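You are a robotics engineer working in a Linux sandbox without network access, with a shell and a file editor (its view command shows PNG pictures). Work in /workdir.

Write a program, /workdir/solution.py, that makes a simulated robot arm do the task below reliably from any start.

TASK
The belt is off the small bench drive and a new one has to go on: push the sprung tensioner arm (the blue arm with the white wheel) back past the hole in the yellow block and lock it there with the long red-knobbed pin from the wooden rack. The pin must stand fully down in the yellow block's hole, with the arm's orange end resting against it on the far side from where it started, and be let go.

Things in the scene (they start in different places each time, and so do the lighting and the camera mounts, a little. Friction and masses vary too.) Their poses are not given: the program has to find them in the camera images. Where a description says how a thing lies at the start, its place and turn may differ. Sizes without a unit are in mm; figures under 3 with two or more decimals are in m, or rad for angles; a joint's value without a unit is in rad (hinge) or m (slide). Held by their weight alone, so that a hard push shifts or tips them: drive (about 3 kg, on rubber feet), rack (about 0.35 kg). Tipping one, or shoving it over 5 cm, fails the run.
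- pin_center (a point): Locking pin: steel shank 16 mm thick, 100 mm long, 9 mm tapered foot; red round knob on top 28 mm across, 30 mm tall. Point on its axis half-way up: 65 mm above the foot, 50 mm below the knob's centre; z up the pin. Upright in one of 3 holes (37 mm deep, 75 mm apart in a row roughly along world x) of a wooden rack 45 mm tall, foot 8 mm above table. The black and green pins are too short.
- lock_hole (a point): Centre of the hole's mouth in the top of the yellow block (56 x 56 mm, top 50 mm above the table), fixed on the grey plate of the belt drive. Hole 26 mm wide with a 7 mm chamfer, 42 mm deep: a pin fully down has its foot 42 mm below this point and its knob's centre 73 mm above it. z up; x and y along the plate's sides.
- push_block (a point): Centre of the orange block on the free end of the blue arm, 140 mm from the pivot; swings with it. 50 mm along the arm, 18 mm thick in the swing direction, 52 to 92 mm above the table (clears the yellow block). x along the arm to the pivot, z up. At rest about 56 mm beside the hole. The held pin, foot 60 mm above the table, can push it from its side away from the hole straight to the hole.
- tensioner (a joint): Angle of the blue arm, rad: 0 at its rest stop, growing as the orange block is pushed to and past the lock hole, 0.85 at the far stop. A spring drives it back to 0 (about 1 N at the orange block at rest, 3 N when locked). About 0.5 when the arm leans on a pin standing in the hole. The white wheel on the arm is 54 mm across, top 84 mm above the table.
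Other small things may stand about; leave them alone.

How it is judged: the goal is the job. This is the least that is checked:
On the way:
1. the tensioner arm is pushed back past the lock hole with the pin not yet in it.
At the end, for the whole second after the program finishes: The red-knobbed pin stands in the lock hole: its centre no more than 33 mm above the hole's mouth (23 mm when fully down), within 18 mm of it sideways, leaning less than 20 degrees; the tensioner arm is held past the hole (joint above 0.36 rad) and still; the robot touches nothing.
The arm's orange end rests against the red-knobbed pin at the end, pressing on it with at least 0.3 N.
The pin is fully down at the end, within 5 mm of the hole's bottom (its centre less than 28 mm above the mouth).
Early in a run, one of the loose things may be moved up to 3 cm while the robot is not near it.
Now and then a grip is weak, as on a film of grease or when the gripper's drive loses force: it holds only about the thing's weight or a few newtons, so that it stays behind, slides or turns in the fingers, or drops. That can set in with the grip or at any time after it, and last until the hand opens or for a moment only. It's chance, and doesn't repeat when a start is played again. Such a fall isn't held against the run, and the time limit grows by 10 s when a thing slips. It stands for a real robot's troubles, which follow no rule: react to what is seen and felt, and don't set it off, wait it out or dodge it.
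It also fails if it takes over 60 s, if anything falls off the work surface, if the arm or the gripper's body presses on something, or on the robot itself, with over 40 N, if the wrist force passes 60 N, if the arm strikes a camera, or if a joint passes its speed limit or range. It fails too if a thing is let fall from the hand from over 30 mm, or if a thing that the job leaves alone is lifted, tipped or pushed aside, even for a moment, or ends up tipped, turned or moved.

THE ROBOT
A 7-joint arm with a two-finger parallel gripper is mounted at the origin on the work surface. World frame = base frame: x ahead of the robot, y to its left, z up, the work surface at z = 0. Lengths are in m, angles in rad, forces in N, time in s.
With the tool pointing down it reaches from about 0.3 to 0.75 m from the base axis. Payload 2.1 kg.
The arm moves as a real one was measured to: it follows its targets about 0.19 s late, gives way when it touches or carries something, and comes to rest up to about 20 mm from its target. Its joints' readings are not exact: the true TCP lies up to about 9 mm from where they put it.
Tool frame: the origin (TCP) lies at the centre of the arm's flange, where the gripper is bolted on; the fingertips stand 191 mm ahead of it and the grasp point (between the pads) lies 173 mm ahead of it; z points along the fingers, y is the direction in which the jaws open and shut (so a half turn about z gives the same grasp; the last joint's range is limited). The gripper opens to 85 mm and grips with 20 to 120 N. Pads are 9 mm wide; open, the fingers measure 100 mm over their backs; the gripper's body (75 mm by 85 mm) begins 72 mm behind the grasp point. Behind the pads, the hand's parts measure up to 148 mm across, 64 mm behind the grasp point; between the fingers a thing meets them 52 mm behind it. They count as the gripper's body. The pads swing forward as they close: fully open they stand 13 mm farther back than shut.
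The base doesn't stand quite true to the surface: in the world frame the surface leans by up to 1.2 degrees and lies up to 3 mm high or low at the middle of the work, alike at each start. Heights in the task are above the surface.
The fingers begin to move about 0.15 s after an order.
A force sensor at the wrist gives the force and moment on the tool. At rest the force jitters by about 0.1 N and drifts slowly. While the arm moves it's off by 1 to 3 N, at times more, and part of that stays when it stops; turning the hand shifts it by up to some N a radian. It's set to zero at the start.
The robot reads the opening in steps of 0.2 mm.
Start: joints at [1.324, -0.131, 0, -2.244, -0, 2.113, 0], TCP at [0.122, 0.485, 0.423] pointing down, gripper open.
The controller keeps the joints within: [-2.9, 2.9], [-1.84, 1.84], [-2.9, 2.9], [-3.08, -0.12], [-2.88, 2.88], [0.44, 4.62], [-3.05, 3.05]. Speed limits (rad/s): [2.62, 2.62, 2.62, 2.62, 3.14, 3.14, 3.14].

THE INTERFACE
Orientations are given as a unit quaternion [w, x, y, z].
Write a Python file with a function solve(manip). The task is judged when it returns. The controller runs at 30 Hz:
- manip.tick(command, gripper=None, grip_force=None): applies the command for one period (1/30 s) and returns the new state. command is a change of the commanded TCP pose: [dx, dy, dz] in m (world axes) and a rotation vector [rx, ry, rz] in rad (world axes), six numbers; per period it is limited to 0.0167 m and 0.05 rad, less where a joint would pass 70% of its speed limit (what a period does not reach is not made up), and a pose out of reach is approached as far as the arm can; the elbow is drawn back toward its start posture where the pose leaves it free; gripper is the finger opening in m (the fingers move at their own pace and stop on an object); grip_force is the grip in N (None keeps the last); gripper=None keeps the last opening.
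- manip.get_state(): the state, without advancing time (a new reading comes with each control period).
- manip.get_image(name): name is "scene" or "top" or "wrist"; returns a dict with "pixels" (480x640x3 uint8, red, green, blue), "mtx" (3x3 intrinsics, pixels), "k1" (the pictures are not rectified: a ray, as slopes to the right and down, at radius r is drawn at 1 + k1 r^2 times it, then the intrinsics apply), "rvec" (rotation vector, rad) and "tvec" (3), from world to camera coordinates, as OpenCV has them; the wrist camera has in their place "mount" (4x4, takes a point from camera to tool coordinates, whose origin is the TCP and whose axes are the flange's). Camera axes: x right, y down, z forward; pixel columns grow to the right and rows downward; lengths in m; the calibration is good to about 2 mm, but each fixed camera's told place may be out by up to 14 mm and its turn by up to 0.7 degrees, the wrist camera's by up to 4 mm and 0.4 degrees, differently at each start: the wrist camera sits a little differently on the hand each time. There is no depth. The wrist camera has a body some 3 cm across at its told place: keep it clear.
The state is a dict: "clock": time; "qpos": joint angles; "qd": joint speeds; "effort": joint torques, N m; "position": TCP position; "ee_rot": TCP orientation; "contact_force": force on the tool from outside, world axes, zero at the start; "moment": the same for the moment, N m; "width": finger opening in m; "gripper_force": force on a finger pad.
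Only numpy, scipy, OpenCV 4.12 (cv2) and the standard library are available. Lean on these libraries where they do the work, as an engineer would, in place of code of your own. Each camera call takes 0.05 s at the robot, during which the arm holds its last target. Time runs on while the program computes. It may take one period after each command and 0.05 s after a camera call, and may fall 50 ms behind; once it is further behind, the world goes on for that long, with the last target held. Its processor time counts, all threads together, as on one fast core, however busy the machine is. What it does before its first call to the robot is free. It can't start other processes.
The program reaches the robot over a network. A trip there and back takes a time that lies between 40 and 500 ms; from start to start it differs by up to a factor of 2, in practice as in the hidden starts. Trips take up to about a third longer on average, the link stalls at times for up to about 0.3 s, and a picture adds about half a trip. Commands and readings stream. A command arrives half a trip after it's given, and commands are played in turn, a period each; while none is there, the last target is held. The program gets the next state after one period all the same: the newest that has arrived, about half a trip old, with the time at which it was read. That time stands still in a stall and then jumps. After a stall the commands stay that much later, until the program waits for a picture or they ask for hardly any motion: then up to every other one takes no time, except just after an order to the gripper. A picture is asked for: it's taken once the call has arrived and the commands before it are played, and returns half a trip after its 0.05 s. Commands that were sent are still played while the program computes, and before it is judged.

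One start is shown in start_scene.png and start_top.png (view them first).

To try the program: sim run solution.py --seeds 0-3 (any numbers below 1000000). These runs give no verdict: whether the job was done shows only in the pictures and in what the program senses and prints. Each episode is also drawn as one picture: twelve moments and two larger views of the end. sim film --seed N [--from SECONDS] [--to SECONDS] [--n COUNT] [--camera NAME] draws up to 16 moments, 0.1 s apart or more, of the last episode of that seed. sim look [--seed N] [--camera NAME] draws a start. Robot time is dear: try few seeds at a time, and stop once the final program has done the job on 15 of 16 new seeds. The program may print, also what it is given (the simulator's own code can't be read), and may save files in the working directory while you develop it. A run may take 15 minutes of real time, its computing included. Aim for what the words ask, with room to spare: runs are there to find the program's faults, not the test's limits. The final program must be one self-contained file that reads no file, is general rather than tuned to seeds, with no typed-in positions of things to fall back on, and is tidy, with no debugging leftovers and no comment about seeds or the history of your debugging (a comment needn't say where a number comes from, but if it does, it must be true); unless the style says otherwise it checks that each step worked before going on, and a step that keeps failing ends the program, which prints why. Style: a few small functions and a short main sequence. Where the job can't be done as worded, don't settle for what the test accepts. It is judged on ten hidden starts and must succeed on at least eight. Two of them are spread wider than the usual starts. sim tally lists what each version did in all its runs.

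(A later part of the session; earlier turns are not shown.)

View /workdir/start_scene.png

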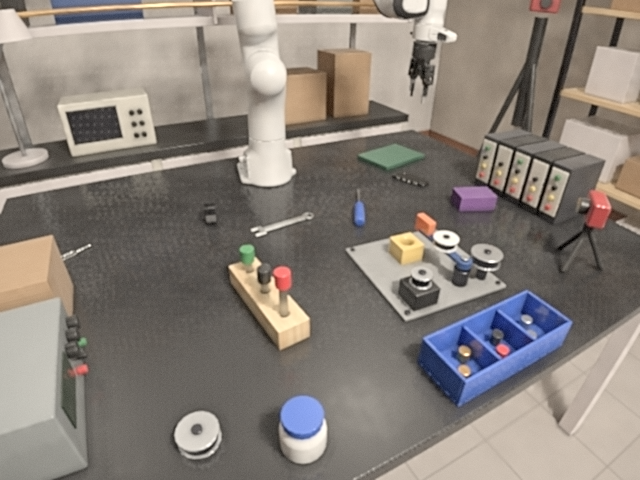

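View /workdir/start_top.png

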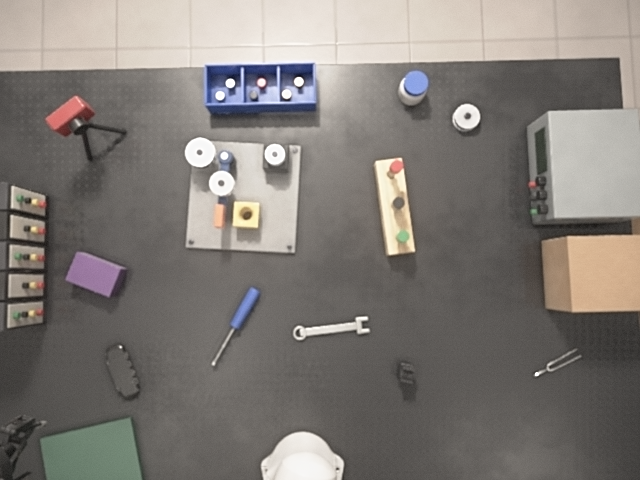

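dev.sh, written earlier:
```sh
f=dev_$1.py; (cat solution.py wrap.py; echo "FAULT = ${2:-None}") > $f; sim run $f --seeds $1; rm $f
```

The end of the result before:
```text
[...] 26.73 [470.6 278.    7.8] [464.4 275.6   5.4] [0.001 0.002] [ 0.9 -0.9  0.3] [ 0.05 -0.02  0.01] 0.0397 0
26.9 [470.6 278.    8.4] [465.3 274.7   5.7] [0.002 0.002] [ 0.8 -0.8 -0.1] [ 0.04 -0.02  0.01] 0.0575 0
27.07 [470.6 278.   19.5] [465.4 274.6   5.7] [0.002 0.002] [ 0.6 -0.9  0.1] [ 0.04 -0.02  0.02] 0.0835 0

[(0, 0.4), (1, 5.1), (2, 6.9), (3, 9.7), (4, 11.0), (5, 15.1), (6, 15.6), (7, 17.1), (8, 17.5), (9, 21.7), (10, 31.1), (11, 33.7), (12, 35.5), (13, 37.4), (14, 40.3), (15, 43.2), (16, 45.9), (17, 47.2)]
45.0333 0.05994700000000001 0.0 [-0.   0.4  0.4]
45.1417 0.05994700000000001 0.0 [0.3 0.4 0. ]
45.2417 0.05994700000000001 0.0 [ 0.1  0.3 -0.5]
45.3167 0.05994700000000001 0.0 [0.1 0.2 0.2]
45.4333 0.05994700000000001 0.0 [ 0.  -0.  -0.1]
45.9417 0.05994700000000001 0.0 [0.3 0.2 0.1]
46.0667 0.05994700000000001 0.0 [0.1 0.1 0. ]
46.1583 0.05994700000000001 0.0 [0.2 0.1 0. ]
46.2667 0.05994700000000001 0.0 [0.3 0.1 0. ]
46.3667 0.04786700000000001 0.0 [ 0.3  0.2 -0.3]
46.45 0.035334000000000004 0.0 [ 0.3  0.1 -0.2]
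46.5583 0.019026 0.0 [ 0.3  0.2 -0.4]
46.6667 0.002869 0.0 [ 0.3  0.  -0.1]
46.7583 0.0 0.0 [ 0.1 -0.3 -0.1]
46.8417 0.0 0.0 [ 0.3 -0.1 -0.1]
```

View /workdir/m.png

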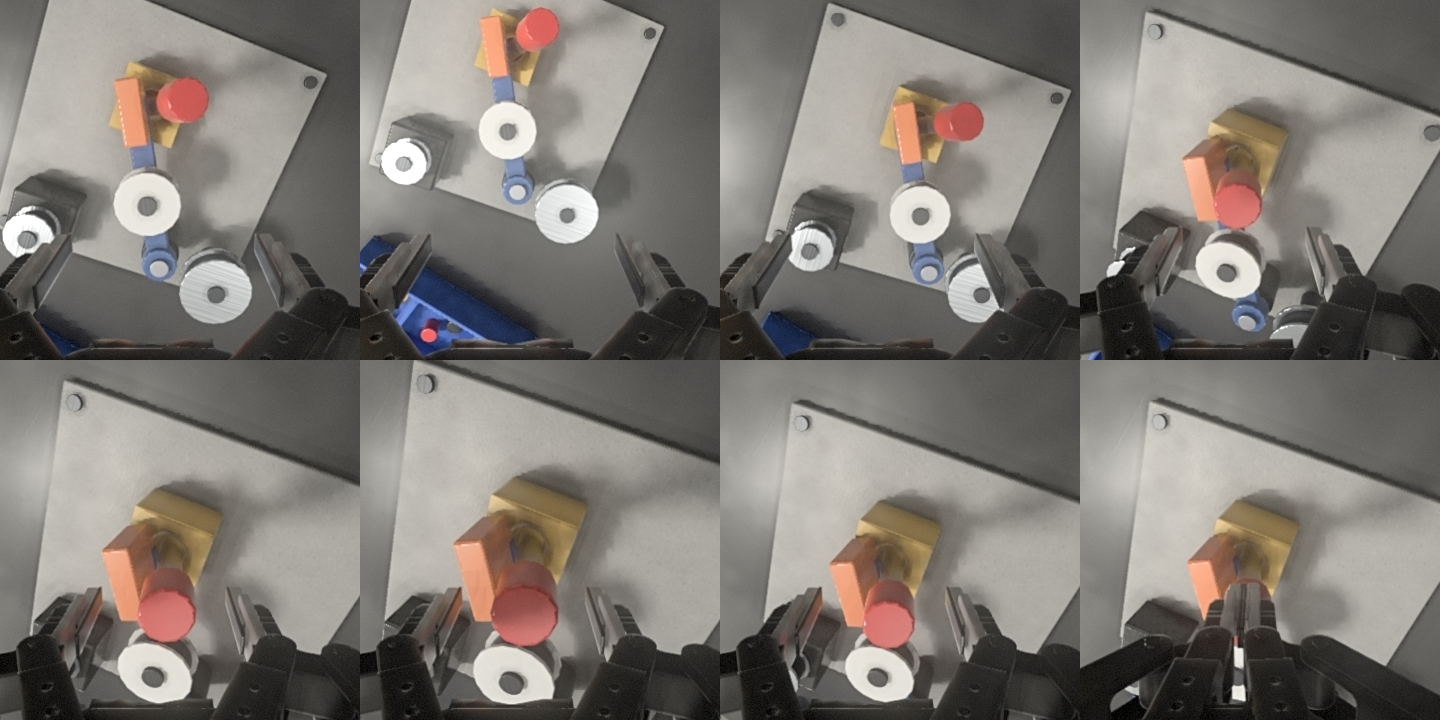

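```bash
cd /workdir && cat solution.py
```

```bash
cd /workdir && cat wrap.py dev.sh lib.py show.py; sim tally
```

```text
"""Lock the belt drive's tensioner arm back with the red-knobbed pin.

The top camera gives rough places and the wrist camera exact ones. The pin is taken by its
knob, pushes the arm to the hole and is lowered by feel. If it slips it is measured again, or
stood in the hole and gripped anew; if it drops it is looked for and picked up as it lies.
"""
from collections import namedtuple
from itertools import chain, product

import cv2
import numpy as np
from scipy import ndimage
from scipy.optimize import least_squares
from scipy.spatial import ConvexHull
from scipy.spatial.transform import Rotation

DT = 1 / 30
LAG = 10                                # periods that the arm runs behind its goal
X, Y, UP = np.eye(3)
FLAT = X + Y
GRASP = 0.173 * UP                      # grasp point in the tool frame
OPEN, AJAR, NARROW = 0.085, 0.060, 0.046
GRIP_FORCE = 110
ATTEMPTS, LAST_START = 4, 45            # no new attempt after LAST_START seconds

KNOB_Z, HOLE_Z, BLOCK_Z = 0.123, 0.050, 0.072
LYING_Z = 0.018                         # the knob's centre, lying on the table or the plate
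KNOB_TO_FOOT, HOLE_DEPTH = 0.115, 0.042
CARRY_Z = 0.125                         # height of the pin's foot on the way
PUSH_GAP = 0.014                        # foot above the yellow block while pushing
ENTRY = 0.026                           # the foot's depth in the hole while it seeks the wall
RUN_UP = 0.090                          # the push starts this far from the hole
ARM_SWING = 0.3                         # from the push's direction to that of the locked arm's force
SLANT = 0.45                            # the most the hand leans to take a pin

Colour = namedtuple("Colour", "name low high")      # range of Lab hues, in degrees
RED, ORANGE = Colour("red", 17, 40), Colour("orange", 44, 68)
YELLOW, WOOD = Colour("yellow", 72, 108), Colour("wooden", 55, 105)

KNOB = np.array([(0.014 * np.cos(a), 0.014 * np.sin(a), z)
                 for a in np.arange(32) * np.pi / 16 for z in (-0.015, 0.015)])
LOCK = np.array(list(product((-0.028, 0.028), (-0.028, 0.028), (-HOLE_DEPTH, 0))))

Pin = namedtuple("Pin", "knob up")          # knob's centre; direction from foot to knob
Hold = namedtuple("Hold", "pin rim")        # pin in the tool frame; image row of the knob's rim
Drive = namedtuple("Drive", "hole push")    # hole's mouth; direction from orange block to hole


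class StepFailed(Exception):
    """A step did not do what it should have."""


def require(condition, why):
    if not condition:
        raise StepFailed(why)


def norm(v):
    return np.linalg.norm(v, axis=-1)


def unit(v):
    return v / (norm(v)[..., None] + 1e-12)


def heading(yaw):
    return np.array([np.cos(yaw), np.sin(yaw), 0.0])


def bearing(v):
    return np.arctan2(v[1], v[0])


def tilt_to(up):
    return Rotation.align_vectors([up], [UP])[0]


def hand_rotation(attitude):
    """Attitude is (roll, pitch, yaw), all zero with the fingers down and the jaws along y."""
    roll, pitch, yaw = attitude
    return Rotation.from_euler("xyz", [np.pi + roll, -pitch, yaw])


# ---------------------------------------------------------------- motion

class Arm:
    """Moves a point of the tool (the tip) and trims away the arm's friction and sag."""

    def __init__(self, manip):
        self.manip, self.tip, self.hold = manip, GRASP, None
        self.read(manip.get_state())
        self.goal, self.attitude = self.point, np.array([0, 0, bearing(self.rot.apply(X))])
        self.sent, self.sent_rot = self.tcp, self.rot
        self.trim, self.trim_rot = np.zeros(3), np.zeros(3)

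    def read(self, state):
        self.state, self.force = state, np.array(state["contact_force"])
        self.tcp = np.array(state["position"])
        self.rot = Rotation.from_quat(state["ee_rot"], scalar_first=True)

    @property
    def point(self):
        return self.tcp + self.rot.apply(self.tip)

    def set_hold(self, hold):
        """The tip is the foot of the pin while one is held, else the grasp point."""
        tip = hold.pin.knob - KNOB_TO_FOOT * hold.pin.up if hold else GRASP
        self.goal = self.goal + hand_rotation(self.attitude).apply(tip - self.tip)
        self.tip, self.hold = tip, hold

    def tick(self, nudge=0.0, **grip):
        rot = hand_rotation(self.attitude)
        shift = self.goal + self.trim + nudge - rot.apply(self.tip) - self.sent
        turn = (Rotation.from_rotvec(self.trim_rot) * rot * self.sent_rot.inv()).as_rotvec()
        shift, turn = unit(shift) * min(norm(shift), 0.016), unit(turn) * min(norm(turn), 0.048)
        self.read(self.manip.tick(np.r_[shift, turn], **grip))
        self.sent, self.sent_rot = self.sent + shift, Rotation.from_rotvec(turn) * self.sent_rot
        if self.hold and self.state["width"] < 0.008:
            self.set_hold(None)
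            raise StepFailed("the pin has left the fingers")

    def wait(self, seconds, **grip):
        for _ in range(round(seconds / DT)):
            self.tick(**grip)

    def trimmed_tick(self, free=np.zeros(3)):
        """One period of PI control on the tip's error, except along `free`; returns the error."""
        error = self.goal - self.point
        error -= free * (free @ error)
        turn = (hand_rotation(self.attitude) * self.rot.inv()).as_rotvec()
        self.trim = np.clip(self.trim + 1.8 * DT * error, -0.025, 0.025)
        self.trim_rot = np.clip(self.trim_rot + 0.6 * DT * turn, -0.06, 0.06)
        self.tick(np.clip(0.6 * error, -0.003, 0.003))
        return error

    def path(self, point, attitude, speed):
        """Advance the goal by one period at a time, with a trapezoid of speed."""
        start, turned = self.goal, self.attitude
        seconds = max(norm(point - start) / speed, norm((attitude - turned) * [1.3, 1.3, 0.9])) + 0.25
        ramp = int(min(seconds / 4, 0.5) / DT)
        pace = np.convolve(np.ones(int(seconds / DT) - ramp), np.ones(ramp + 1))
        for share in np.cumsum(pace) / pace.sum():
            self.goal = start + share * (point - start)
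            self.attitude = turned + share * (attitude - turned)
            yield

    def move(self, point, attitude=None, speed=0.25):
        """A wide turn is made with the fingers down: slanting, it would cross the wrist's singularity."""
        attitude = self.attitude if attitude is None else np.array(attitude)
        if abs(attitude[2] - self.attitude[2]) > 0.6:
            if abs(self.attitude[1]) > 0.35:
                self.move(self.goal, self.attitude * UP)
            if abs(attitude[1]) > 0.35:
                self.move(point, attitude * UP, speed)
        for _ in self.path(point, attitude, speed):
            self.tick()

    def feel(self, point, speed, limit):
        """Move in a straight line; stop and return True if resisted with `limit` newtons."""
        way, before = unit(point - self.goal), self.force
        for _ in chain(self.path(point, self.attitude, speed), range(LAG)):
            self.trimmed_tick(way)
            if (before - self.force) @ way > limit:
                self.goal = self.goal - way * (way @ (self.goal - self.point))
                return True
        return False

    def settle(self, tolerance=0.0015, seconds=1.5):
        good = 0
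        for _ in range(round(seconds / DT)):
            good = good + 1 if norm(self.trimmed_tick() * [1, 1, 0.3]) < tolerance else 0
            if good > 3:
                break

    def release(self):
        self.set_hold(None)
        for width in np.linspace(0, 0.03, 10) + self.state["width"]:
            self.tick(gripper=min(width, OPEN))
        self.wait(0.4, gripper=OPEN)

    def come_to_rest(self):
        for k in range(45):
            tcp, clock = self.tcp, self.state["clock"]
            self.tick()
            if k > 2 and norm(self.tcp - tcp) < 0.006 * (self.state["clock"] - clock):
                break

    def off_goal(self):
        turn = hand_rotation(self.attitude) * self.rot.inv()
        return norm(self.goal - self.point) > 0.025 or turn.magnitude() > 0.1

    def look(self, camera="wrist"):
        """Take a picture at rest; again if the hand still moved or the controller cut its motion short."""
        for last in (False, True):
            self.come_to_rest()
            tcp, image = self.tcp, self.manip.get_image(camera)
            self.tick()
            at_rest = norm(self.tcp - tcp) < 0.002
            if last or (at_rest and not self.off_goal()):
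                return View(image, self.tcp, self.rot)
            if at_rest:
                self.sent, self.sent_rot = self.tcp, self.rot
                self.wait(LAG * DT)


# ---------------------------------------------------------------- vision

class View:
    """A picture in Lab colours with its camera's place in the world."""

    def __init__(self, image, tcp, rot):
        self.mtx, self.k1 = np.array(image["mtx"]), image["k1"]
        if "mount" in image:
            mount = np.array(image["mount"])
            self.axes, self.eye = rot.as_matrix() @ mount[:3, :3], tcp + rot.apply(mount[:3, 3])
        else:
            self.axes = Rotation.from_rotvec(np.ravel(image["rvec"])).as_matrix().T
            self.eye = -self.axes @ np.ravel(image["tvec"])
        self.lab = cv2.cvtColor(image["pixels"], cv2.COLOR_RGB2Lab) - np.float32([0, 128, 128])

    def project(self, points):
        local = (points - self.eye) @ self.axes
        slopes = local[..., :2] / np.maximum(local[..., 2:], 0.01)
        return slopes * (1 + self.k1 * norm(slopes)[..., None] ** 2) * self.mtx[0, 0] + self.mtx[:2, 2]

    def ray(self, pixel):
        slopes = cv2.undistortPoints(np.float64([[pixel]]), self.mtx, np.array([self.k1, 0, 0, 0]))
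        return unit(self.axes @ np.r_[slopes.ravel(), 1])

    def at_height(self, pixel, z):
        ray = self.ray(pixel)
        return self.eye + ray * (z - self.eye[2]) / ray[2]

    def sample(self, pixels):
        return cv2.remap(self.lab, np.float32(pixels), None, cv2.INTER_LINEAR, borderMode=cv2.BORDER_REPLICATE)

    def chroma(self, colour, blur):
        _, a, b = cv2.split(cv2.GaussianBlur(self.lab, (0, 0), blur))
        chroma, hue = cv2.cartToPolar(a, b, angleInDegrees=True)
        return chroma * ((hue > colour.low) & (hue < colour.high))

    def best_spot(self, score, z, least):
        """The point at height z, within the arm's reach, where a score image peaks; or None."""
        peaks = np.argwhere((score == cv2.dilate(score, np.ones((21, 21)))) & (score > least))
        for row, column in sorted(peaks, key=lambda p: -score[tuple(p)]):
            spot = self.at_height((column, row), z)
            if spot[0] > 0.1 and 0.25 < norm(spot * FLAT) < 0.8:
                return spot
        return None

    def core(self, colour, near, radius):
        """Mask of the purest patch of a colour within `radius` of a point."""
        region = np.zeros(self.lab.shape[:2], np.uint8)
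        size = radius * self.mtx[0, 0] / norm(near - self.eye)
        cv2.circle(region, self.project(near).astype(int).tolist(), int(size), 1, -1)
        chroma = cv2.blur(self.chroma(colour, 0.7) * region, (7, 7))
        require(chroma.max() > 16, f"nothing {colour.name} is seen near {near.round(3)}")
        patches, _ = ndimage.label(chroma > 0.6 * chroma.max())
        return patches == np.bincount(patches.ravel(), chroma.ravel() * (patches.ravel() > 0)).argmax()

    def centre(self, colour, near, radius):
        """Middle of a colour patch, taken to be as high as `near`."""
        return self.at_height(np.argwhere(self.core(colour, near, radius)).mean(0)[::-1], near[2])

    def outline(self, colour, near, radius):
        """Edge pixels of the red or yellow thing near a point."""
        core = self.core(colour, near, radius)
        light, a, b = cv2.split(cv2.GaussianBlur(self.lab, (0, 0), 0.7))
        if colour == RED:       # redness without the orange, raised where the knob is in shade
            tint = a * (b < 0.62 * a + 10) / (np.clip(light, 50, 140) + 50)
        else:                   # yellowness without the orange
            tint = b * (a < 0.37 * b)
        mask = np.uint8(tint > 0.46 * np.median(tint[core]))
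        patches, _ = ndimage.label(cv2.morphologyEx(mask, cv2.MORPH_OPEN, np.ones((5, 5))))
        patch = np.bincount(patches[core], minlength=2)[1:].argmax() + 1
        contours, _ = cv2.findContours(np.uint8(patches == patch), cv2.RETR_EXTERNAL, cv2.CHAIN_APPROX_NONE)
        require(contours, f"the {colour.name} patch is too small")
        return self.sharpen(contours[0][:, 0].astype(float))

    def sharpen(self, contour):
        """Colour is blurred in the pictures: move a contour onto the brightness edge beside it."""
        normal = unit(ndimage.gaussian_filter1d(contour, 3, axis=0, order=1, mode="wrap"))[:, ::-1] * [1, -1]
        offsets = np.arange(-3.5, 3.6, 0.25)
        pixels = contour[:, None] + offsets[:, None] * normal[:, None]
        edge = np.abs(ndimage.gaussian_filter(self.sample(pixels)[..., 0], (1, 2), (0, 1), mode=("wrap", "nearest")))
        best = np.arange(len(contour)), (edge * np.exp(-(offsets / 3.5) ** 2)).argmax(1)
        return np.where(edge[best][:, None] > 1.5, pixels[best], contour)


def fit_shape(view, shape, outline, guess, doubt, normal=UP, yaw=None):
    """Place a convex shape on an outline, parts of which may be hidden.

    Along `normal` the guess is good to about `doubt`. If `yaw` is given, the turn about z
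    is fitted too. Returns the place and the share of the outline that agrees with it.
    """
    def misfit(p):
        placed = Rotation.from_euler("z", p[3]).apply(shape) + p[:3]
        faces = ConvexHull(view.project(placed)).equations
        return (outline @ faces[:, :2].T + faces[:, 2]).max(1)

    def residuals(p, pixels):
        error = misfit(p)
        scale = pixels * np.where(error > 0, 1.7, 0.55)
        return np.r_[np.sign(error) * scale * np.sqrt(np.log1p((error / scale) ** 2)),
                     2 * (p[:3] - guess) @ normal / doubt, 1e3 * p[3] if yaw is None else p[3] - yaw]

    ray = view.ray(outline.mean(0))
    p = np.r_[view.eye + ray * ((guess - view.eye) @ normal) / (ray @ normal), yaw or 0.0]
    for pixels in (4, 1):
        p = least_squares(residuals, p, args=(pixels,), x_scale=[1e-3, 1e-3, 3e-3, 0.03], max_nfev=15).x
    return p[:3], np.mean(np.abs(misfit(p)) < 2)


def fit_knob(view, pin, doubt, normal=UP):
    """The pin, moved to where its knob is seen."""
    outline = view.outline(RED, pin.knob, 0.04)
    knob, agreement = fit_shape(view, tilt_to(pin.up).apply(KNOB), outline, pin.knob, doubt, normal)
    require(agreement > 0.25, "the red patch is not shaped like the knob")
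    return Pin(knob, pin.up)


def rim_row(view, pin):
    """The lowest image row of the held knob, which shifts if the pin slides or turns."""
    return np.sort(view.outline(RED, pin.knob, 0.04)[:, 1])[-12:].mean()


def shank_score(view, knob, ups):
    """For each direction in `ups`: how well a shank under the knob lies on edges in the picture."""
< truncated lines 329-333 >
....02, 0.106, 18)[:, None] * ups
    arc = np.linspace(-1, 1, 7)[:, None]
    foot = knob - KNOB_TO_FOOT * ups + 0.005 * (np.cos(arc) * front + np.sin(arc) * side)
    score = 0
    for edge in (axis + 0.008 * side, axis - 0.008 * side, foot):
        pixels = view.project(edge)
        along = np.gradient(pixels, axis=1)
        across = 1.5 * unit(along)[..., ::-1] * [1, -1]
        contrast = norm(view.sample(pixels + across) - view.sample(pixels - across))
        score += ((np.minimum(contrast, 22) - 7) * (4 if edge is foot else norm(along))).sum(1)
    return score


def fit_shank(view, pin, turns):
    """The pin, turned about its knob by whichever of the rotation vectors fits the picture best."""
    ups = Rotation.from_rotvec(turns).apply(pin.up)
    return Pin(pin.knob, ups[np.argmax(shank_score(view, pin.knob, ups) - 800 * norm(turns))])


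def fit_pin(view, pin, doubt, normal=UP):
    """Refine where a pin is and, if it is not standing, which way it points."""
    pin = fit_knob(view, pin, doubt, normal)
    if pin.up[2] > 0.5:
        return pin
    return fit_knob(view, fit_shank(view, pin, np.linspace(-0.25, 0.25, 51)[:, None] * UP), doubt, normal)


def survey(top):
    """Rough places of the pin (red, over wood) and of the hole (yellow, on the grey plate)."""
    wood = cv2.blur(np.float32((top.chroma(WOOD, 1) > 8) & (top.lab[..., 0] > 130)), (41, 41))
    knob = top.best_spot(top.chroma(RED, 2) * np.minimum(wood / 0.15, 1), KNOB_Z, 12)
    yellow = top.chroma(YELLOW, 1)
    plate = cv2.blur(np.float32((norm(top.lab[..., 1:]) < 9) & (top.lab[..., 0] > 140)), (61, 61))
    hole = top.best_spot(cv2.blur(yellow, (21, 21)) * np.minimum(0.3 + 2 * plate, 1), HOLE_Z, 10)
    require(knob is not None and hole is not None, "the top camera does not show the pin and the drive")
    return Pin(knob, UP), Drive(hole, -Y)


def see_drive(view, drive):
    """The drive as the wrist camera sees it, with the arm at rest."""
    outline = view.outline(YELLOW, drive.hole, 0.11)
    hole = view.at_height(outline.mean(0), HOLE_Z)
    block = view.centre(ORANGE, hole * FLAT + BLOCK_Z * UP, 0.09)
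    yaw = bearing(hole - block) - 0.2
    hole, agreement = fit_shape(view, LOCK, outline, hole, 0.001, yaw=yaw)
    require(agreement > 0.4, "the yellow patch is not shaped like the block")
    require(0.035 < norm((hole - block) * FLAT) < 0.085, "the orange block is not at rest beside the hole")
    return Drive(hole, unit((hole - block) * FLAT))


def arm_is_back(view, drive):
    block = view.centre(ORANGE, drive.hole + (BLOCK_Z - HOLE_Z) * UP, 0.08)
    return (block - drive.hole) @ drive.push > -0.012


def pin_in_hole(knob, drive):
    """The pin whose knob is at about this place, if its foot is in the lock hole; else None."""
    offset = (knob - drive.hole) * FLAT
    if norm(offset) > 0.045 or not 0.045 < knob[2] - drive.hole[2] < 0.105:
        return None
    up = unit(offset + 0.095 * UP)
    return Pin(drive.hole + offset + (KNOB_TO_FOOT * up[2] - HOLE_DEPTH) * UP, up)


def fallen_pin(views, knob):
    """Find which way the shank runs from the knob. A low knob means a pin lying flat."""
    slants = [87]
    if knob[2] < 0.045:
        knob = views[-1].centre(RED, knob * FLAT + LYING_Z * UP, 0.04)
    else:
        slants = [s for s in range(3, 91, 3) if knob[2] - KNOB_TO_FOOT * np.cos(np.radians(s)) > -0.01]
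    ups = Rotation.from_euler("yz", list(product(slants, np.arange(0, 360, 2))), degrees=True).apply(UP)
    return Pin(knob, ups[np.argmax(sum(shank_score(view, knob, ups) for view in views))])


# ---------------------------------------------------------------- finding and taking the pin

def look_down(arm, spot, height, aside=0.0):
    """Picture from above a spot, with the fingers out of the way."""
    yaw = arm.attitude[2] if abs(arm.attitude[2] - bearing(spot)) < 1.2 else 0.0
    place = spot * FLAT + height * UP + 0.045 * heading(yaw) + aside * heading(yaw + np.pi / 2)
    arm.move(place, (0, 0, yaw), speed=0.35)
    return arm.look()


def find_racked_pin(arm, pin):
    return Pin(look_down(arm, pin.knob, KNOB_Z + 0.1).centre(RED, pin.knob, 0.11), UP)


def find_lost_pin(arm, racked, drive):
    """Look around where the hand is and triangulate the knob from two pictures."""
    arm.release()
    spot = arm.goal
    arm.move(spot * FLAT + max(spot[2], 0.22) * UP)
    view = look_down(arm, spot, 0.28)
    knob = view.best_spot(view.chroma(RED, 5), 0.05, 27)
    if knob is None:
        top = arm.look("top")
        knob = top.best_spot(top.chroma(RED, 2), 0.03, 18)
        require(knob is not None, "the pin is nowhere to be seen")
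        view = look_down(arm, knob, 0.28)
    knob = view.centre(RED, knob, 0.06)
    aside = np.copysign(0.07, (knob - view.eye) @ heading(arm.attitude[2] + np.pi / 2))
    views = view, look_down(arm, knob, 0.24, aside)
    seen = views[1].centre(RED, knob, 0.07)
    rays = unit(knob - views[0].eye), unit(seen - views[1].eye)
    depths = np.linalg.lstsq(np.c_[rays[0], -rays[1]], views[1].eye - views[0].eye, rcond=None)[0]
    knob = views[1].eye + depths[1] * rays[1]
    if knob[2] > 0.09 and norm((knob - racked.knob) * FLAT) < 0.02:
        return Pin(knob * FLAT + KNOB_Z * UP, UP)
    return pin_in_hole(knob, drive) or fallen_pin(views, knob)


def grip_attitude(arm, pin):
    """Fingers along a standing pin; slanting over the knob's end of a fallen one."""
    slant, outward = np.arccos(pin.up[2]), bearing(pin.knob)
    if slant < SLANT:
        yaw = arm.attitude[2]
        ahead, aside, _ = Rotation.from_euler("z", -yaw).apply(pin.up)
        return np.array([-np.arcsin(aside), -np.arcsin(ahead), yaw])
    turn = (bearing(pin.up) - outward + np.pi) % (2 * np.pi) - np.pi
    return np.array([0, -SLANT, outward + np.clip(turn, -2.9, 2.9)])


def to_tool(arm, pin):
    return Pin(arm.rot.inv().apply(pin.knob - arm.tcp), arm.rot.inv().apply(pin.up))


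def to_world(arm, pin):
    return Pin(arm.tcp + arm.rot.apply(pin.knob), arm.rot.apply(pin.up))


def reach_for(arm, pin):
    """Bring the pads round the knob from above, correcting from pictures; returns the pin as last seen."""
    arm.tick(gripper=AJAR if pin.up[2] > 0.5 else NARROW)
    above = pin.knob + 0.055 * UP
    arm.move(above * FLAT + max(above[2], 0.15) * UP, grip_attitude(arm, pin), speed=0.2)
    require(above[2] > 0.15 or not arm.feel(above, 0.1, 8), "something is in the hand's way")
    pin = fit_pin(arm.look(), pin, 0.004)
    arm.move(pin.knob + 0.048 * UP, grip_attitude(arm, pin))
    across, _, ahead = hand_rotation(arm.attitude).as_matrix().T
    depth = 0.002 if pin.up[2] > 0.5 else -0.002
    for _ in range(3):
        if arm.feel(pin.knob + depth * ahead, 0.07, 7):
            arm.goal = arm.goal + 0.002 * UP
            depth = (arm.goal - pin.knob) @ ahead
            require(depth > -0.016, "something is in the fingers' way")
        arm.settle()
        pin = fit_pin(arm.look(), pin, 0.004)
        miss = pin.knob + depth * ahead - arm.point
        if abs(miss @ across) < 0.0035 and norm(miss) < 0.008:
            break
    return pin


def take_pin(arm, pin):
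    """Grip the knob; returns the picture of it in the fingers."""
    pin = reach_for(arm, pin)
    arm.wait(0.8, gripper=0.0, grip_force=GRIP_FORCE)
    view = arm.look()
    require(0.020 < arm.state["width"] < 0.033 and grip_is_firm(arm), "the fingers have no firm hold on the knob")
    held = to_tool(arm, fit_pin(view, pin, 0.0004, arm.rot.apply(UP)))
    if pin.up[2] > 0.5:     # its foot stays in the hole as the knob is drawn in, and the pads square it up
        foot = to_tool(arm, pin).knob - KNOB_TO_FOOT * held.up
        held = Pin(held.knob, unit((held.knob - foot) * [1, 0, 1]))
    arm.set_hold(Hold(held, rim_row(view, pin)))
    return view


# ---------------------------------------------------------------- working with the held pin

def grip_is_firm(arm):
    return arm.state["gripper_force"] > 0.3 * GRIP_FORCE


def held_aslant(arm):
    return arm.hold.pin.up[0] > 0.35


def has_slipped(arm, view):
    return abs(rim_row(view, to_world(arm, arm.hold.pin)) - arm.hold.rim) > (8 if held_aslant(arm) else 4)


def measure_hold(arm, view):
    """Find how far the pin has slid and turned between the pads."""
    pin, jaws = to_world(arm, arm.hold.pin), arm.rot.apply(Y)
    for span in (0.5, 0.1):
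        across = unit(np.cross(jaws, pin.up))
        turns = np.array(list(product(np.linspace(-span, span, 61), np.linspace(-span, span, 25) / 3)))
        pin = fit_shank(view, fit_knob(view, pin, 0.001, across), turns @ [jaws, across])
    arm.set_hold(Hold(to_tool(arm, pin), rim_row(view, pin)))


def measure_skew(arm, view):
    """A knob held crosswise can sit askew in the narrow pads; against the drive, the shank shows it."""
    pin = to_world(arm, arm.hold.pin)
    turns = np.linspace(-0.2, 0.2, 41)[:, None] * unit(np.cross(arm.rot.apply(Y), pin.up))
    arm.set_hold(Hold(to_tool(arm, fit_shank(view, pin, turns)), arm.hold.rim))


def work_attitude(arm, drive):
    """Pin upright, jaws facing the arm; a slanting hand comes from the side, where it has room."""
    x, y, z = arm.hold.pin.up
    yaw = bearing(drive.hole) + 1.0 if held_aslant(arm) else bearing(drive.push) + np.pi / 2 + ARM_SWING / 2
    return np.array([-np.arctan2(y, -z), np.arcsin(x), yaw])


def find_drive(arm, drive):
    """Hover beside the hole until a picture confirms its place, and check there how the pin is held."""
    for _ in range(4):
        _, pitch, yaw = attitude = work_attitude(arm, drive)
        aside = -0.075 if held_aslant(arm) else RUN_UP
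        offset = aside * heading(yaw + np.pi / 2) + (0.017 - 0.12 * pitch * abs(pitch)) * heading(yaw)
        arm.move(drive.hole * FLAT + offset + CARRY_Z * UP, attitude, speed=0.28)
        view = arm.look()
        guess, drive = drive, see_drive(view, drive)
        if norm(drive.hole - guess.hole) < 0.02 and norm(work_attitude(arm, drive) - attitude) < 0.15:
            if has_slipped(arm, view):
                measure_hold(arm, view)
            elif held_aslant(arm):
                measure_skew(arm, view)
            return drive
    raise StepFailed("the pictures of the drive do not agree")


def push_arm_back(arm, drive):
    """Go down behind the orange block and push it along until the foot is over the hole."""
    require(grip_is_firm(arm), "the grip has gone weak")
    over = drive.hole + PUSH_GAP * UP
    start = over - RUN_UP * drive.push
    arm.move(start * FLAT + CARRY_Z * UP, work_attitude(arm, drive))
    require(not arm.feel(start, 0.08, 8), "the pin met something beside the orange block")
    require(not arm.feel(over, 0.06, 12), "the push is blocked")
    view = arm.look()
    require(not has_slipped(arm, view), "the pin slipped while pushing")
    require(arm_is_back(view, drive), "the arm was not pushed past the hole")


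def enter_hole(arm, drive):
    """Lower the foot well into the hole, giving way sideways if it meets the chamfer."""
    arm.feel(drive.hole + 0.002 * UP, 0.05, 8)
    arm.settle(0.002)
    target, free = drive.hole - ENTRY * UP, arm.force
    for _ in range(3):
        if not arm.feel(target, 0.04, 9):
            return
        target = target + np.clip(0.002 * (arm.force - free) * FLAT, -0.007, 0.007)
        arm.move(target * FLAT + (arm.goal[2] + 0.008) * UP, speed=0.05)
        arm.settle(0.003, 0.8)
    raise StepFailed("the pin does not enter the hole")


def fetch_pin(arm, pin, drive):
    """Take the pin and lift it clear; one that already holds the arm is only brought upright."""
    view = take_pin(arm, pin)
    if pin_in_hole(pin.knob, drive) and arm_is_back(view, drive):
        arm.move(drive.hole - ENTRY * UP, work_attitude(arm, drive) * FLAT + arm.attitude * UP, speed=0.03)
        arm.settle(0.003, 0.8)
    else:
        require(not arm.feel(arm.goal + 0.045 * UP, 0.08, 15), "the pin is stuck")
        arm.move(arm.goal * FLAT + CARRY_Z * UP, speed=0.2)


def meet_wall(arm, drive):
    """Set the pin against the wall that the arm pushes it to; let go mid-hole, it is knocked askew."""
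    wall = Rotation.from_euler("z", ARM_SWING).apply(-drive.push)
    arm.feel(arm.goal + 0.022 * wall, 0.018, 3)
    arm.goal = arm.goal + 0.002 * wall


def press_home(arm, drive):
    """Lower the pin to the hole's bottom and let go."""
    arm.feel(arm.goal - 0.034 * UP, 0.025, 7)
    require(arm.point[2] < drive.hole[2] - HOLE_DEPTH + 0.012, "the pin stopped short of the hole's bottom")
    arm.release()
    arm.move(arm.goal + 0.07 * UP, speed=0.12)


def back_off(arm, drive):
    """Bring the held pin up clear of the drive, letting the arm swing back gently."""
    if arm.goal[2] < drive.hole[2] + 0.055 and norm((arm.goal - drive.hole) * FLAT) < 0.11:
        arm.move(arm.goal * FLAT + (drive.hole[2] + PUSH_GAP + 0.005) * UP, speed=0.1)
        arm.feel(arm.goal * UP + (drive.hole - RUN_UP * drive.push) * FLAT, 0.12, 12)
    arm.move(arm.goal * FLAT + CARRY_Z * UP)


def park_pin(arm, drive):
    """Stand the pin in the hole without the arm, so that it can be gripped anew."""
    drive = find_drive(arm, drive)
    arm.move(drive.hole * FLAT + CARRY_Z * UP, work_attitude(arm, drive))
    enter_hole(arm, drive)
    press_home(arm, drive)
    return drive


def check_locked(arm, drive):
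    view = look_down(arm, drive.hole, KNOB_Z + 0.09)
    pin = pin_in_hole(view.centre(RED, drive.hole + (KNOB_Z - HOLE_Z) * UP, 0.06), drive)
    require(pin and fit_knob(view, pin, 0.008).knob[2] < pin.knob[2] + 0.018, "the pin is not standing in the hole")
    require(norm((pin.knob - drive.hole) * FLAT) < 0.027, "the pin leans too far")
    require(arm_is_back(view, drive), "the arm is not held past the hole")


def solve(manip):
    arm = Arm(manip)
    try:
        racked, drive = survey(arm.look("top"))
        racked = find_racked_pin(arm, racked)
    except StepFailed as why:
        print(f"Giving up: {why}.")
        return
    doubted = False     # whether a step has already failed with the present grip
    for attempt in range(ATTEMPTS):
        try:
            if arm.hold:
                back_off(arm, drive)
                if doubted or not grip_is_firm(arm):
                    drive = park_pin(arm, drive)
            doubted = arm.hold is not None
            if not arm.hold:
                fetch_pin(arm, find_lost_pin(arm, racked, drive) if attempt else racked, drive)
            if arm.goal[2] > drive.hole[2]:
                drive = find_drive(arm, drive)
                push_arm_back(arm, drive)
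                enter_hole(arm, drive)
            meet_wall(arm, drive)
            press_home(arm, drive)
            check_locked(arm, drive)
            print("The tensioner is locked.")
            return
        except StepFailed as why:
            print(f"Attempt {attempt + 1} failed at {arm.state['clock']:.1f} s: {why}.")
        if arm.state["clock"] > LAST_START:
            break
    print("Giving up: no attempts or time left.")
```

```text

_solve = solve
def solve(manip):
    import pickle, os, time, traceback
    log, ims = [], []
    class M:
        def get_state(s): return manip.get_state()
        def tick(s, c, **k):
            if log and log[-1][2]['clock'] > (58.5 if FAULT else 68): raise RuntimeError('dev timeout')
            if FAULT and FAULT[2] is None:
                st = dict(manip.tick(c, **k))
                if _T[0] == 0 and st['width'] > .05: _T[0] = 1
                if _T[0] == 0: st['gripper_force'] = 3.
                log.append((np.array(c), k, st)); return st
            if FAULT and _T[0] is not None:
                _T[0] += 1; n = _T[0] - FAULT[1]
                if n == 0: k = dict(gripper=FAULT[2]); print('INJECTED at', log[-1][2]['clock'])
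                if n == FAULT[3]: k = dict(gripper=0.0)
            st = manip.tick(c, **k); log.append((np.array(c), k, st)); return st
        def get_image(s, n):
            i = manip.get_image(n); ims.append((n, i, len(log))); return i
    try: _solve(M())
    except Exception: print(traceback.format_exc())
    n = 0
    while True:
        name = f'data/r{n:03d}.pkl'
        try:
            if n: open(name, 'x').close(); break
        except FileExistsError: pass
        n += 1
    print('saved', name, 'clock', log[-1][2]['clock'])
    pickle.dump((log, ims), open(name, 'wb'))

def _trace(name):
    f = globals()[name]
    def g(arm, *a):
        if FAULT and FAULT[0] == name and _T[0] is None: _T[0] = 0
        r = f(arm, *a)
        with np.printoptions(precision=4, suppress=True):
            print(f"{arm.state['clock']:5.1f} {name} tip {arm.point} w {arm.state['width']:.4f}", r if r is not None and name != 'take_pin' else '', (arm.hold.pin.knob - GRASP, arm.hold.pin.up, round(float(arm.hold.rim),1)) if arm.hold and name in ('take_pin','measure_hold') else '')
        return r
    globals()[name] = g
for _n in 'find_racked_pin find_lost_pin take_pin measure_hold find_drive push_arm_back enter_hole meet_wall press_home back_off park_pin check_locked'.split(): _trace(_n)
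_feel = Arm.feel
def _f(self, *a):
    r = _feel(self, *a)
    if r: print(f"{self.state['clock']:5.1f}   felt", a[1:], self.point.round(4))
    return r
Arm.feel = _f

_T = [None]
_sh = Arm.set_hold
def _g(self, h):
    if h and FAULT and FAULT[0] == 'grip' and _T[0] is None: _T[0] = 0
    _sh(self, h)
Arm.set_hold = _g

_ld = look_down
_cl = check_locked
def check_locked(arm, drive):
    global look_down
    def spy(*a):
        v = _ld(*a)
        try:
            pin = pin_in_hole(v.centre(RED, drive.hole + .073 * UP, .06), drive); k = fit_knob(v, pin, .008).knob
            print('FINAL knob offset mm', round(norm((pin.knob - drive.hole) * FLAT) * 1e3, 1), 'dz', round((k[2] - pin.knob[2]) * 1e3, 1))
        except Exception as e: print('FINAL ?', e)
        return v
    look_down = spy
    try: _cl(arm, drive)
    finally: look_down = _ld

f=dev_$1.py; (cat solution.py wrap.py; echo "FAULT = ${2:-None}") > $f; sim run $f --seeds $1; rm $f
import pickle,solution as S,numpy as np,time,cv2
from scipy.spatial import ConvexHull
from scipy.spatial.transform import Rotation as R
np.set_printoptions(precision=4,suppress=True,linewidth=200)
class Run:
    def __init__(s,n): s.log,s.ims=pickle.load(open(f'data/r{n:03d}.pkl','rb'))
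    def arm(s,k):
        a=S.Arm.__new__(S.Arm);a.tip=S.GRASP;a.read(s.log[s.ims[k][2]][2]);return a
    def V(s,k):
        a=s.arm(k);return S.View(s.ims[k][1],a.tcp,a.rot)
    def crop(s,k,o,shape=None,h=60,z=5):
        c=o.mean(0).astype(int)
        im=cv2.copyMakeBorder(s.ims[k][1]['pixels'],h,h,h,h,0)
        a=cv2.resize(im[c[1]:c[1]+2*h,c[0]:c[0]+2*h,::-1],None,fx=z,fy=z,interpolation=cv2.INTER_CUBIC)
        for p in o: cv2.circle(a,((p-c+h+.5)*z).astype(int).tolist(),1,(255,0,0),-1)
        if shape is not None:
            q=s.V(k).project(shape);q=q[ConvexHull(q).vertices]
            cv2.polylines(a,[((q-c+h+.5)*z).astype(np.int32)],True,(0,255,0),1)
        return a
def grid(I,n=3):
    I=list(I)
    while len(I)%n:I.append(I[0]*0)
    cv2.imwrite('m.png',np.vstack([np.hstack(I[i:i+n]) for i in range(0,len(I),n)]))
import sys,pickle,cv2,numpy as np
log,ims=pickle.load(open(f'data/r{int(sys.argv[1]):03d}.pkl','rb'))
sel=[int(a) for a in sys.argv[2:]] or range(len(ims))
I=[]
for k in sel:
    n,i,t=ims[k];a=i['pixels'][...,::-1].copy()
    cv2.putText(a,f"{k} t={log[t][2]['clock']:.1f}",(5,25),0,.8,(0,255,0),2);I.append(a)
while len(I)%3:I.append(I[0]*0)
cv2.imwrite('m.png',np.vstack([np.hstack(I[i:i+3]) for i in range(0,len(I),3)]))
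versions 1-11: 18 runs
version 12, dev_10.py: 1 runs, on seeds 10; peak wrist force 10 N, highest fall 102 mm, largest shift of a thing to be left alone 4 mm
version 13, dev_14.py: 1 runs, on seeds 14; peak wrist force 13 N, highest fall 0 mm, largest shift of a thing to be left alone 0 mm
version 14, dev_17.py: 1 runs, on seeds 17; peak wrist force 12 N, highest fall 21 mm, largest shift of a thing to be left alone 0 mm
version 15, dev_16.py: 1 runs, on seeds 16; peak wrist force 18 N, highest fall 72 mm, largest shift of a thing to be left alone 1 mm
version 16, dev_10.py: 1 runs, on seeds 10; peak wrist force 12 N, highest fall 102 mm, largest shift of a thing to be left alone 5 mm
version 17, dev_16.py: 1 runs, on seeds 16; peak wrist force 16 N, highest fall 73 mm, largest shift of a thing to be left alone 1 mm
version 18, dev_17.py: 1 runs, on seeds 17; peak wrist force 10 N, highest fall 21 mm, largest shift of a thing to be left alone 0 mm
version 19, dev_18.py: 1 runs, on seeds 18; peak wrist force 11 N, highest fall 119 mm, largest shift of a thing to be left alone 5 mm
version 20, dev_20.py: 1 runs, on seeds 20; peak wrist force 16 N, highest fall 0 mm, largest shift of a thing to be left alone 1 mm
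version 21, dev_19.py: 1 runs, on seeds 19; peak wrist force 15 N, highest fall 17 mm, largest shift of a thing to be left alone 6 mm
version 22, dev_16.py: 1 runs, on seeds 16; peak wrist force 18 N, highest fall 72 mm, largest shift of a thing to be left alone 1 mm
version 23, dev_14.py: 2 runs, on seeds 14,19; peak wrist force 11 N, highest fall 0 mm, largest shift of a thing to be left alone 4 mm
The program as it stands hasn't run.
```

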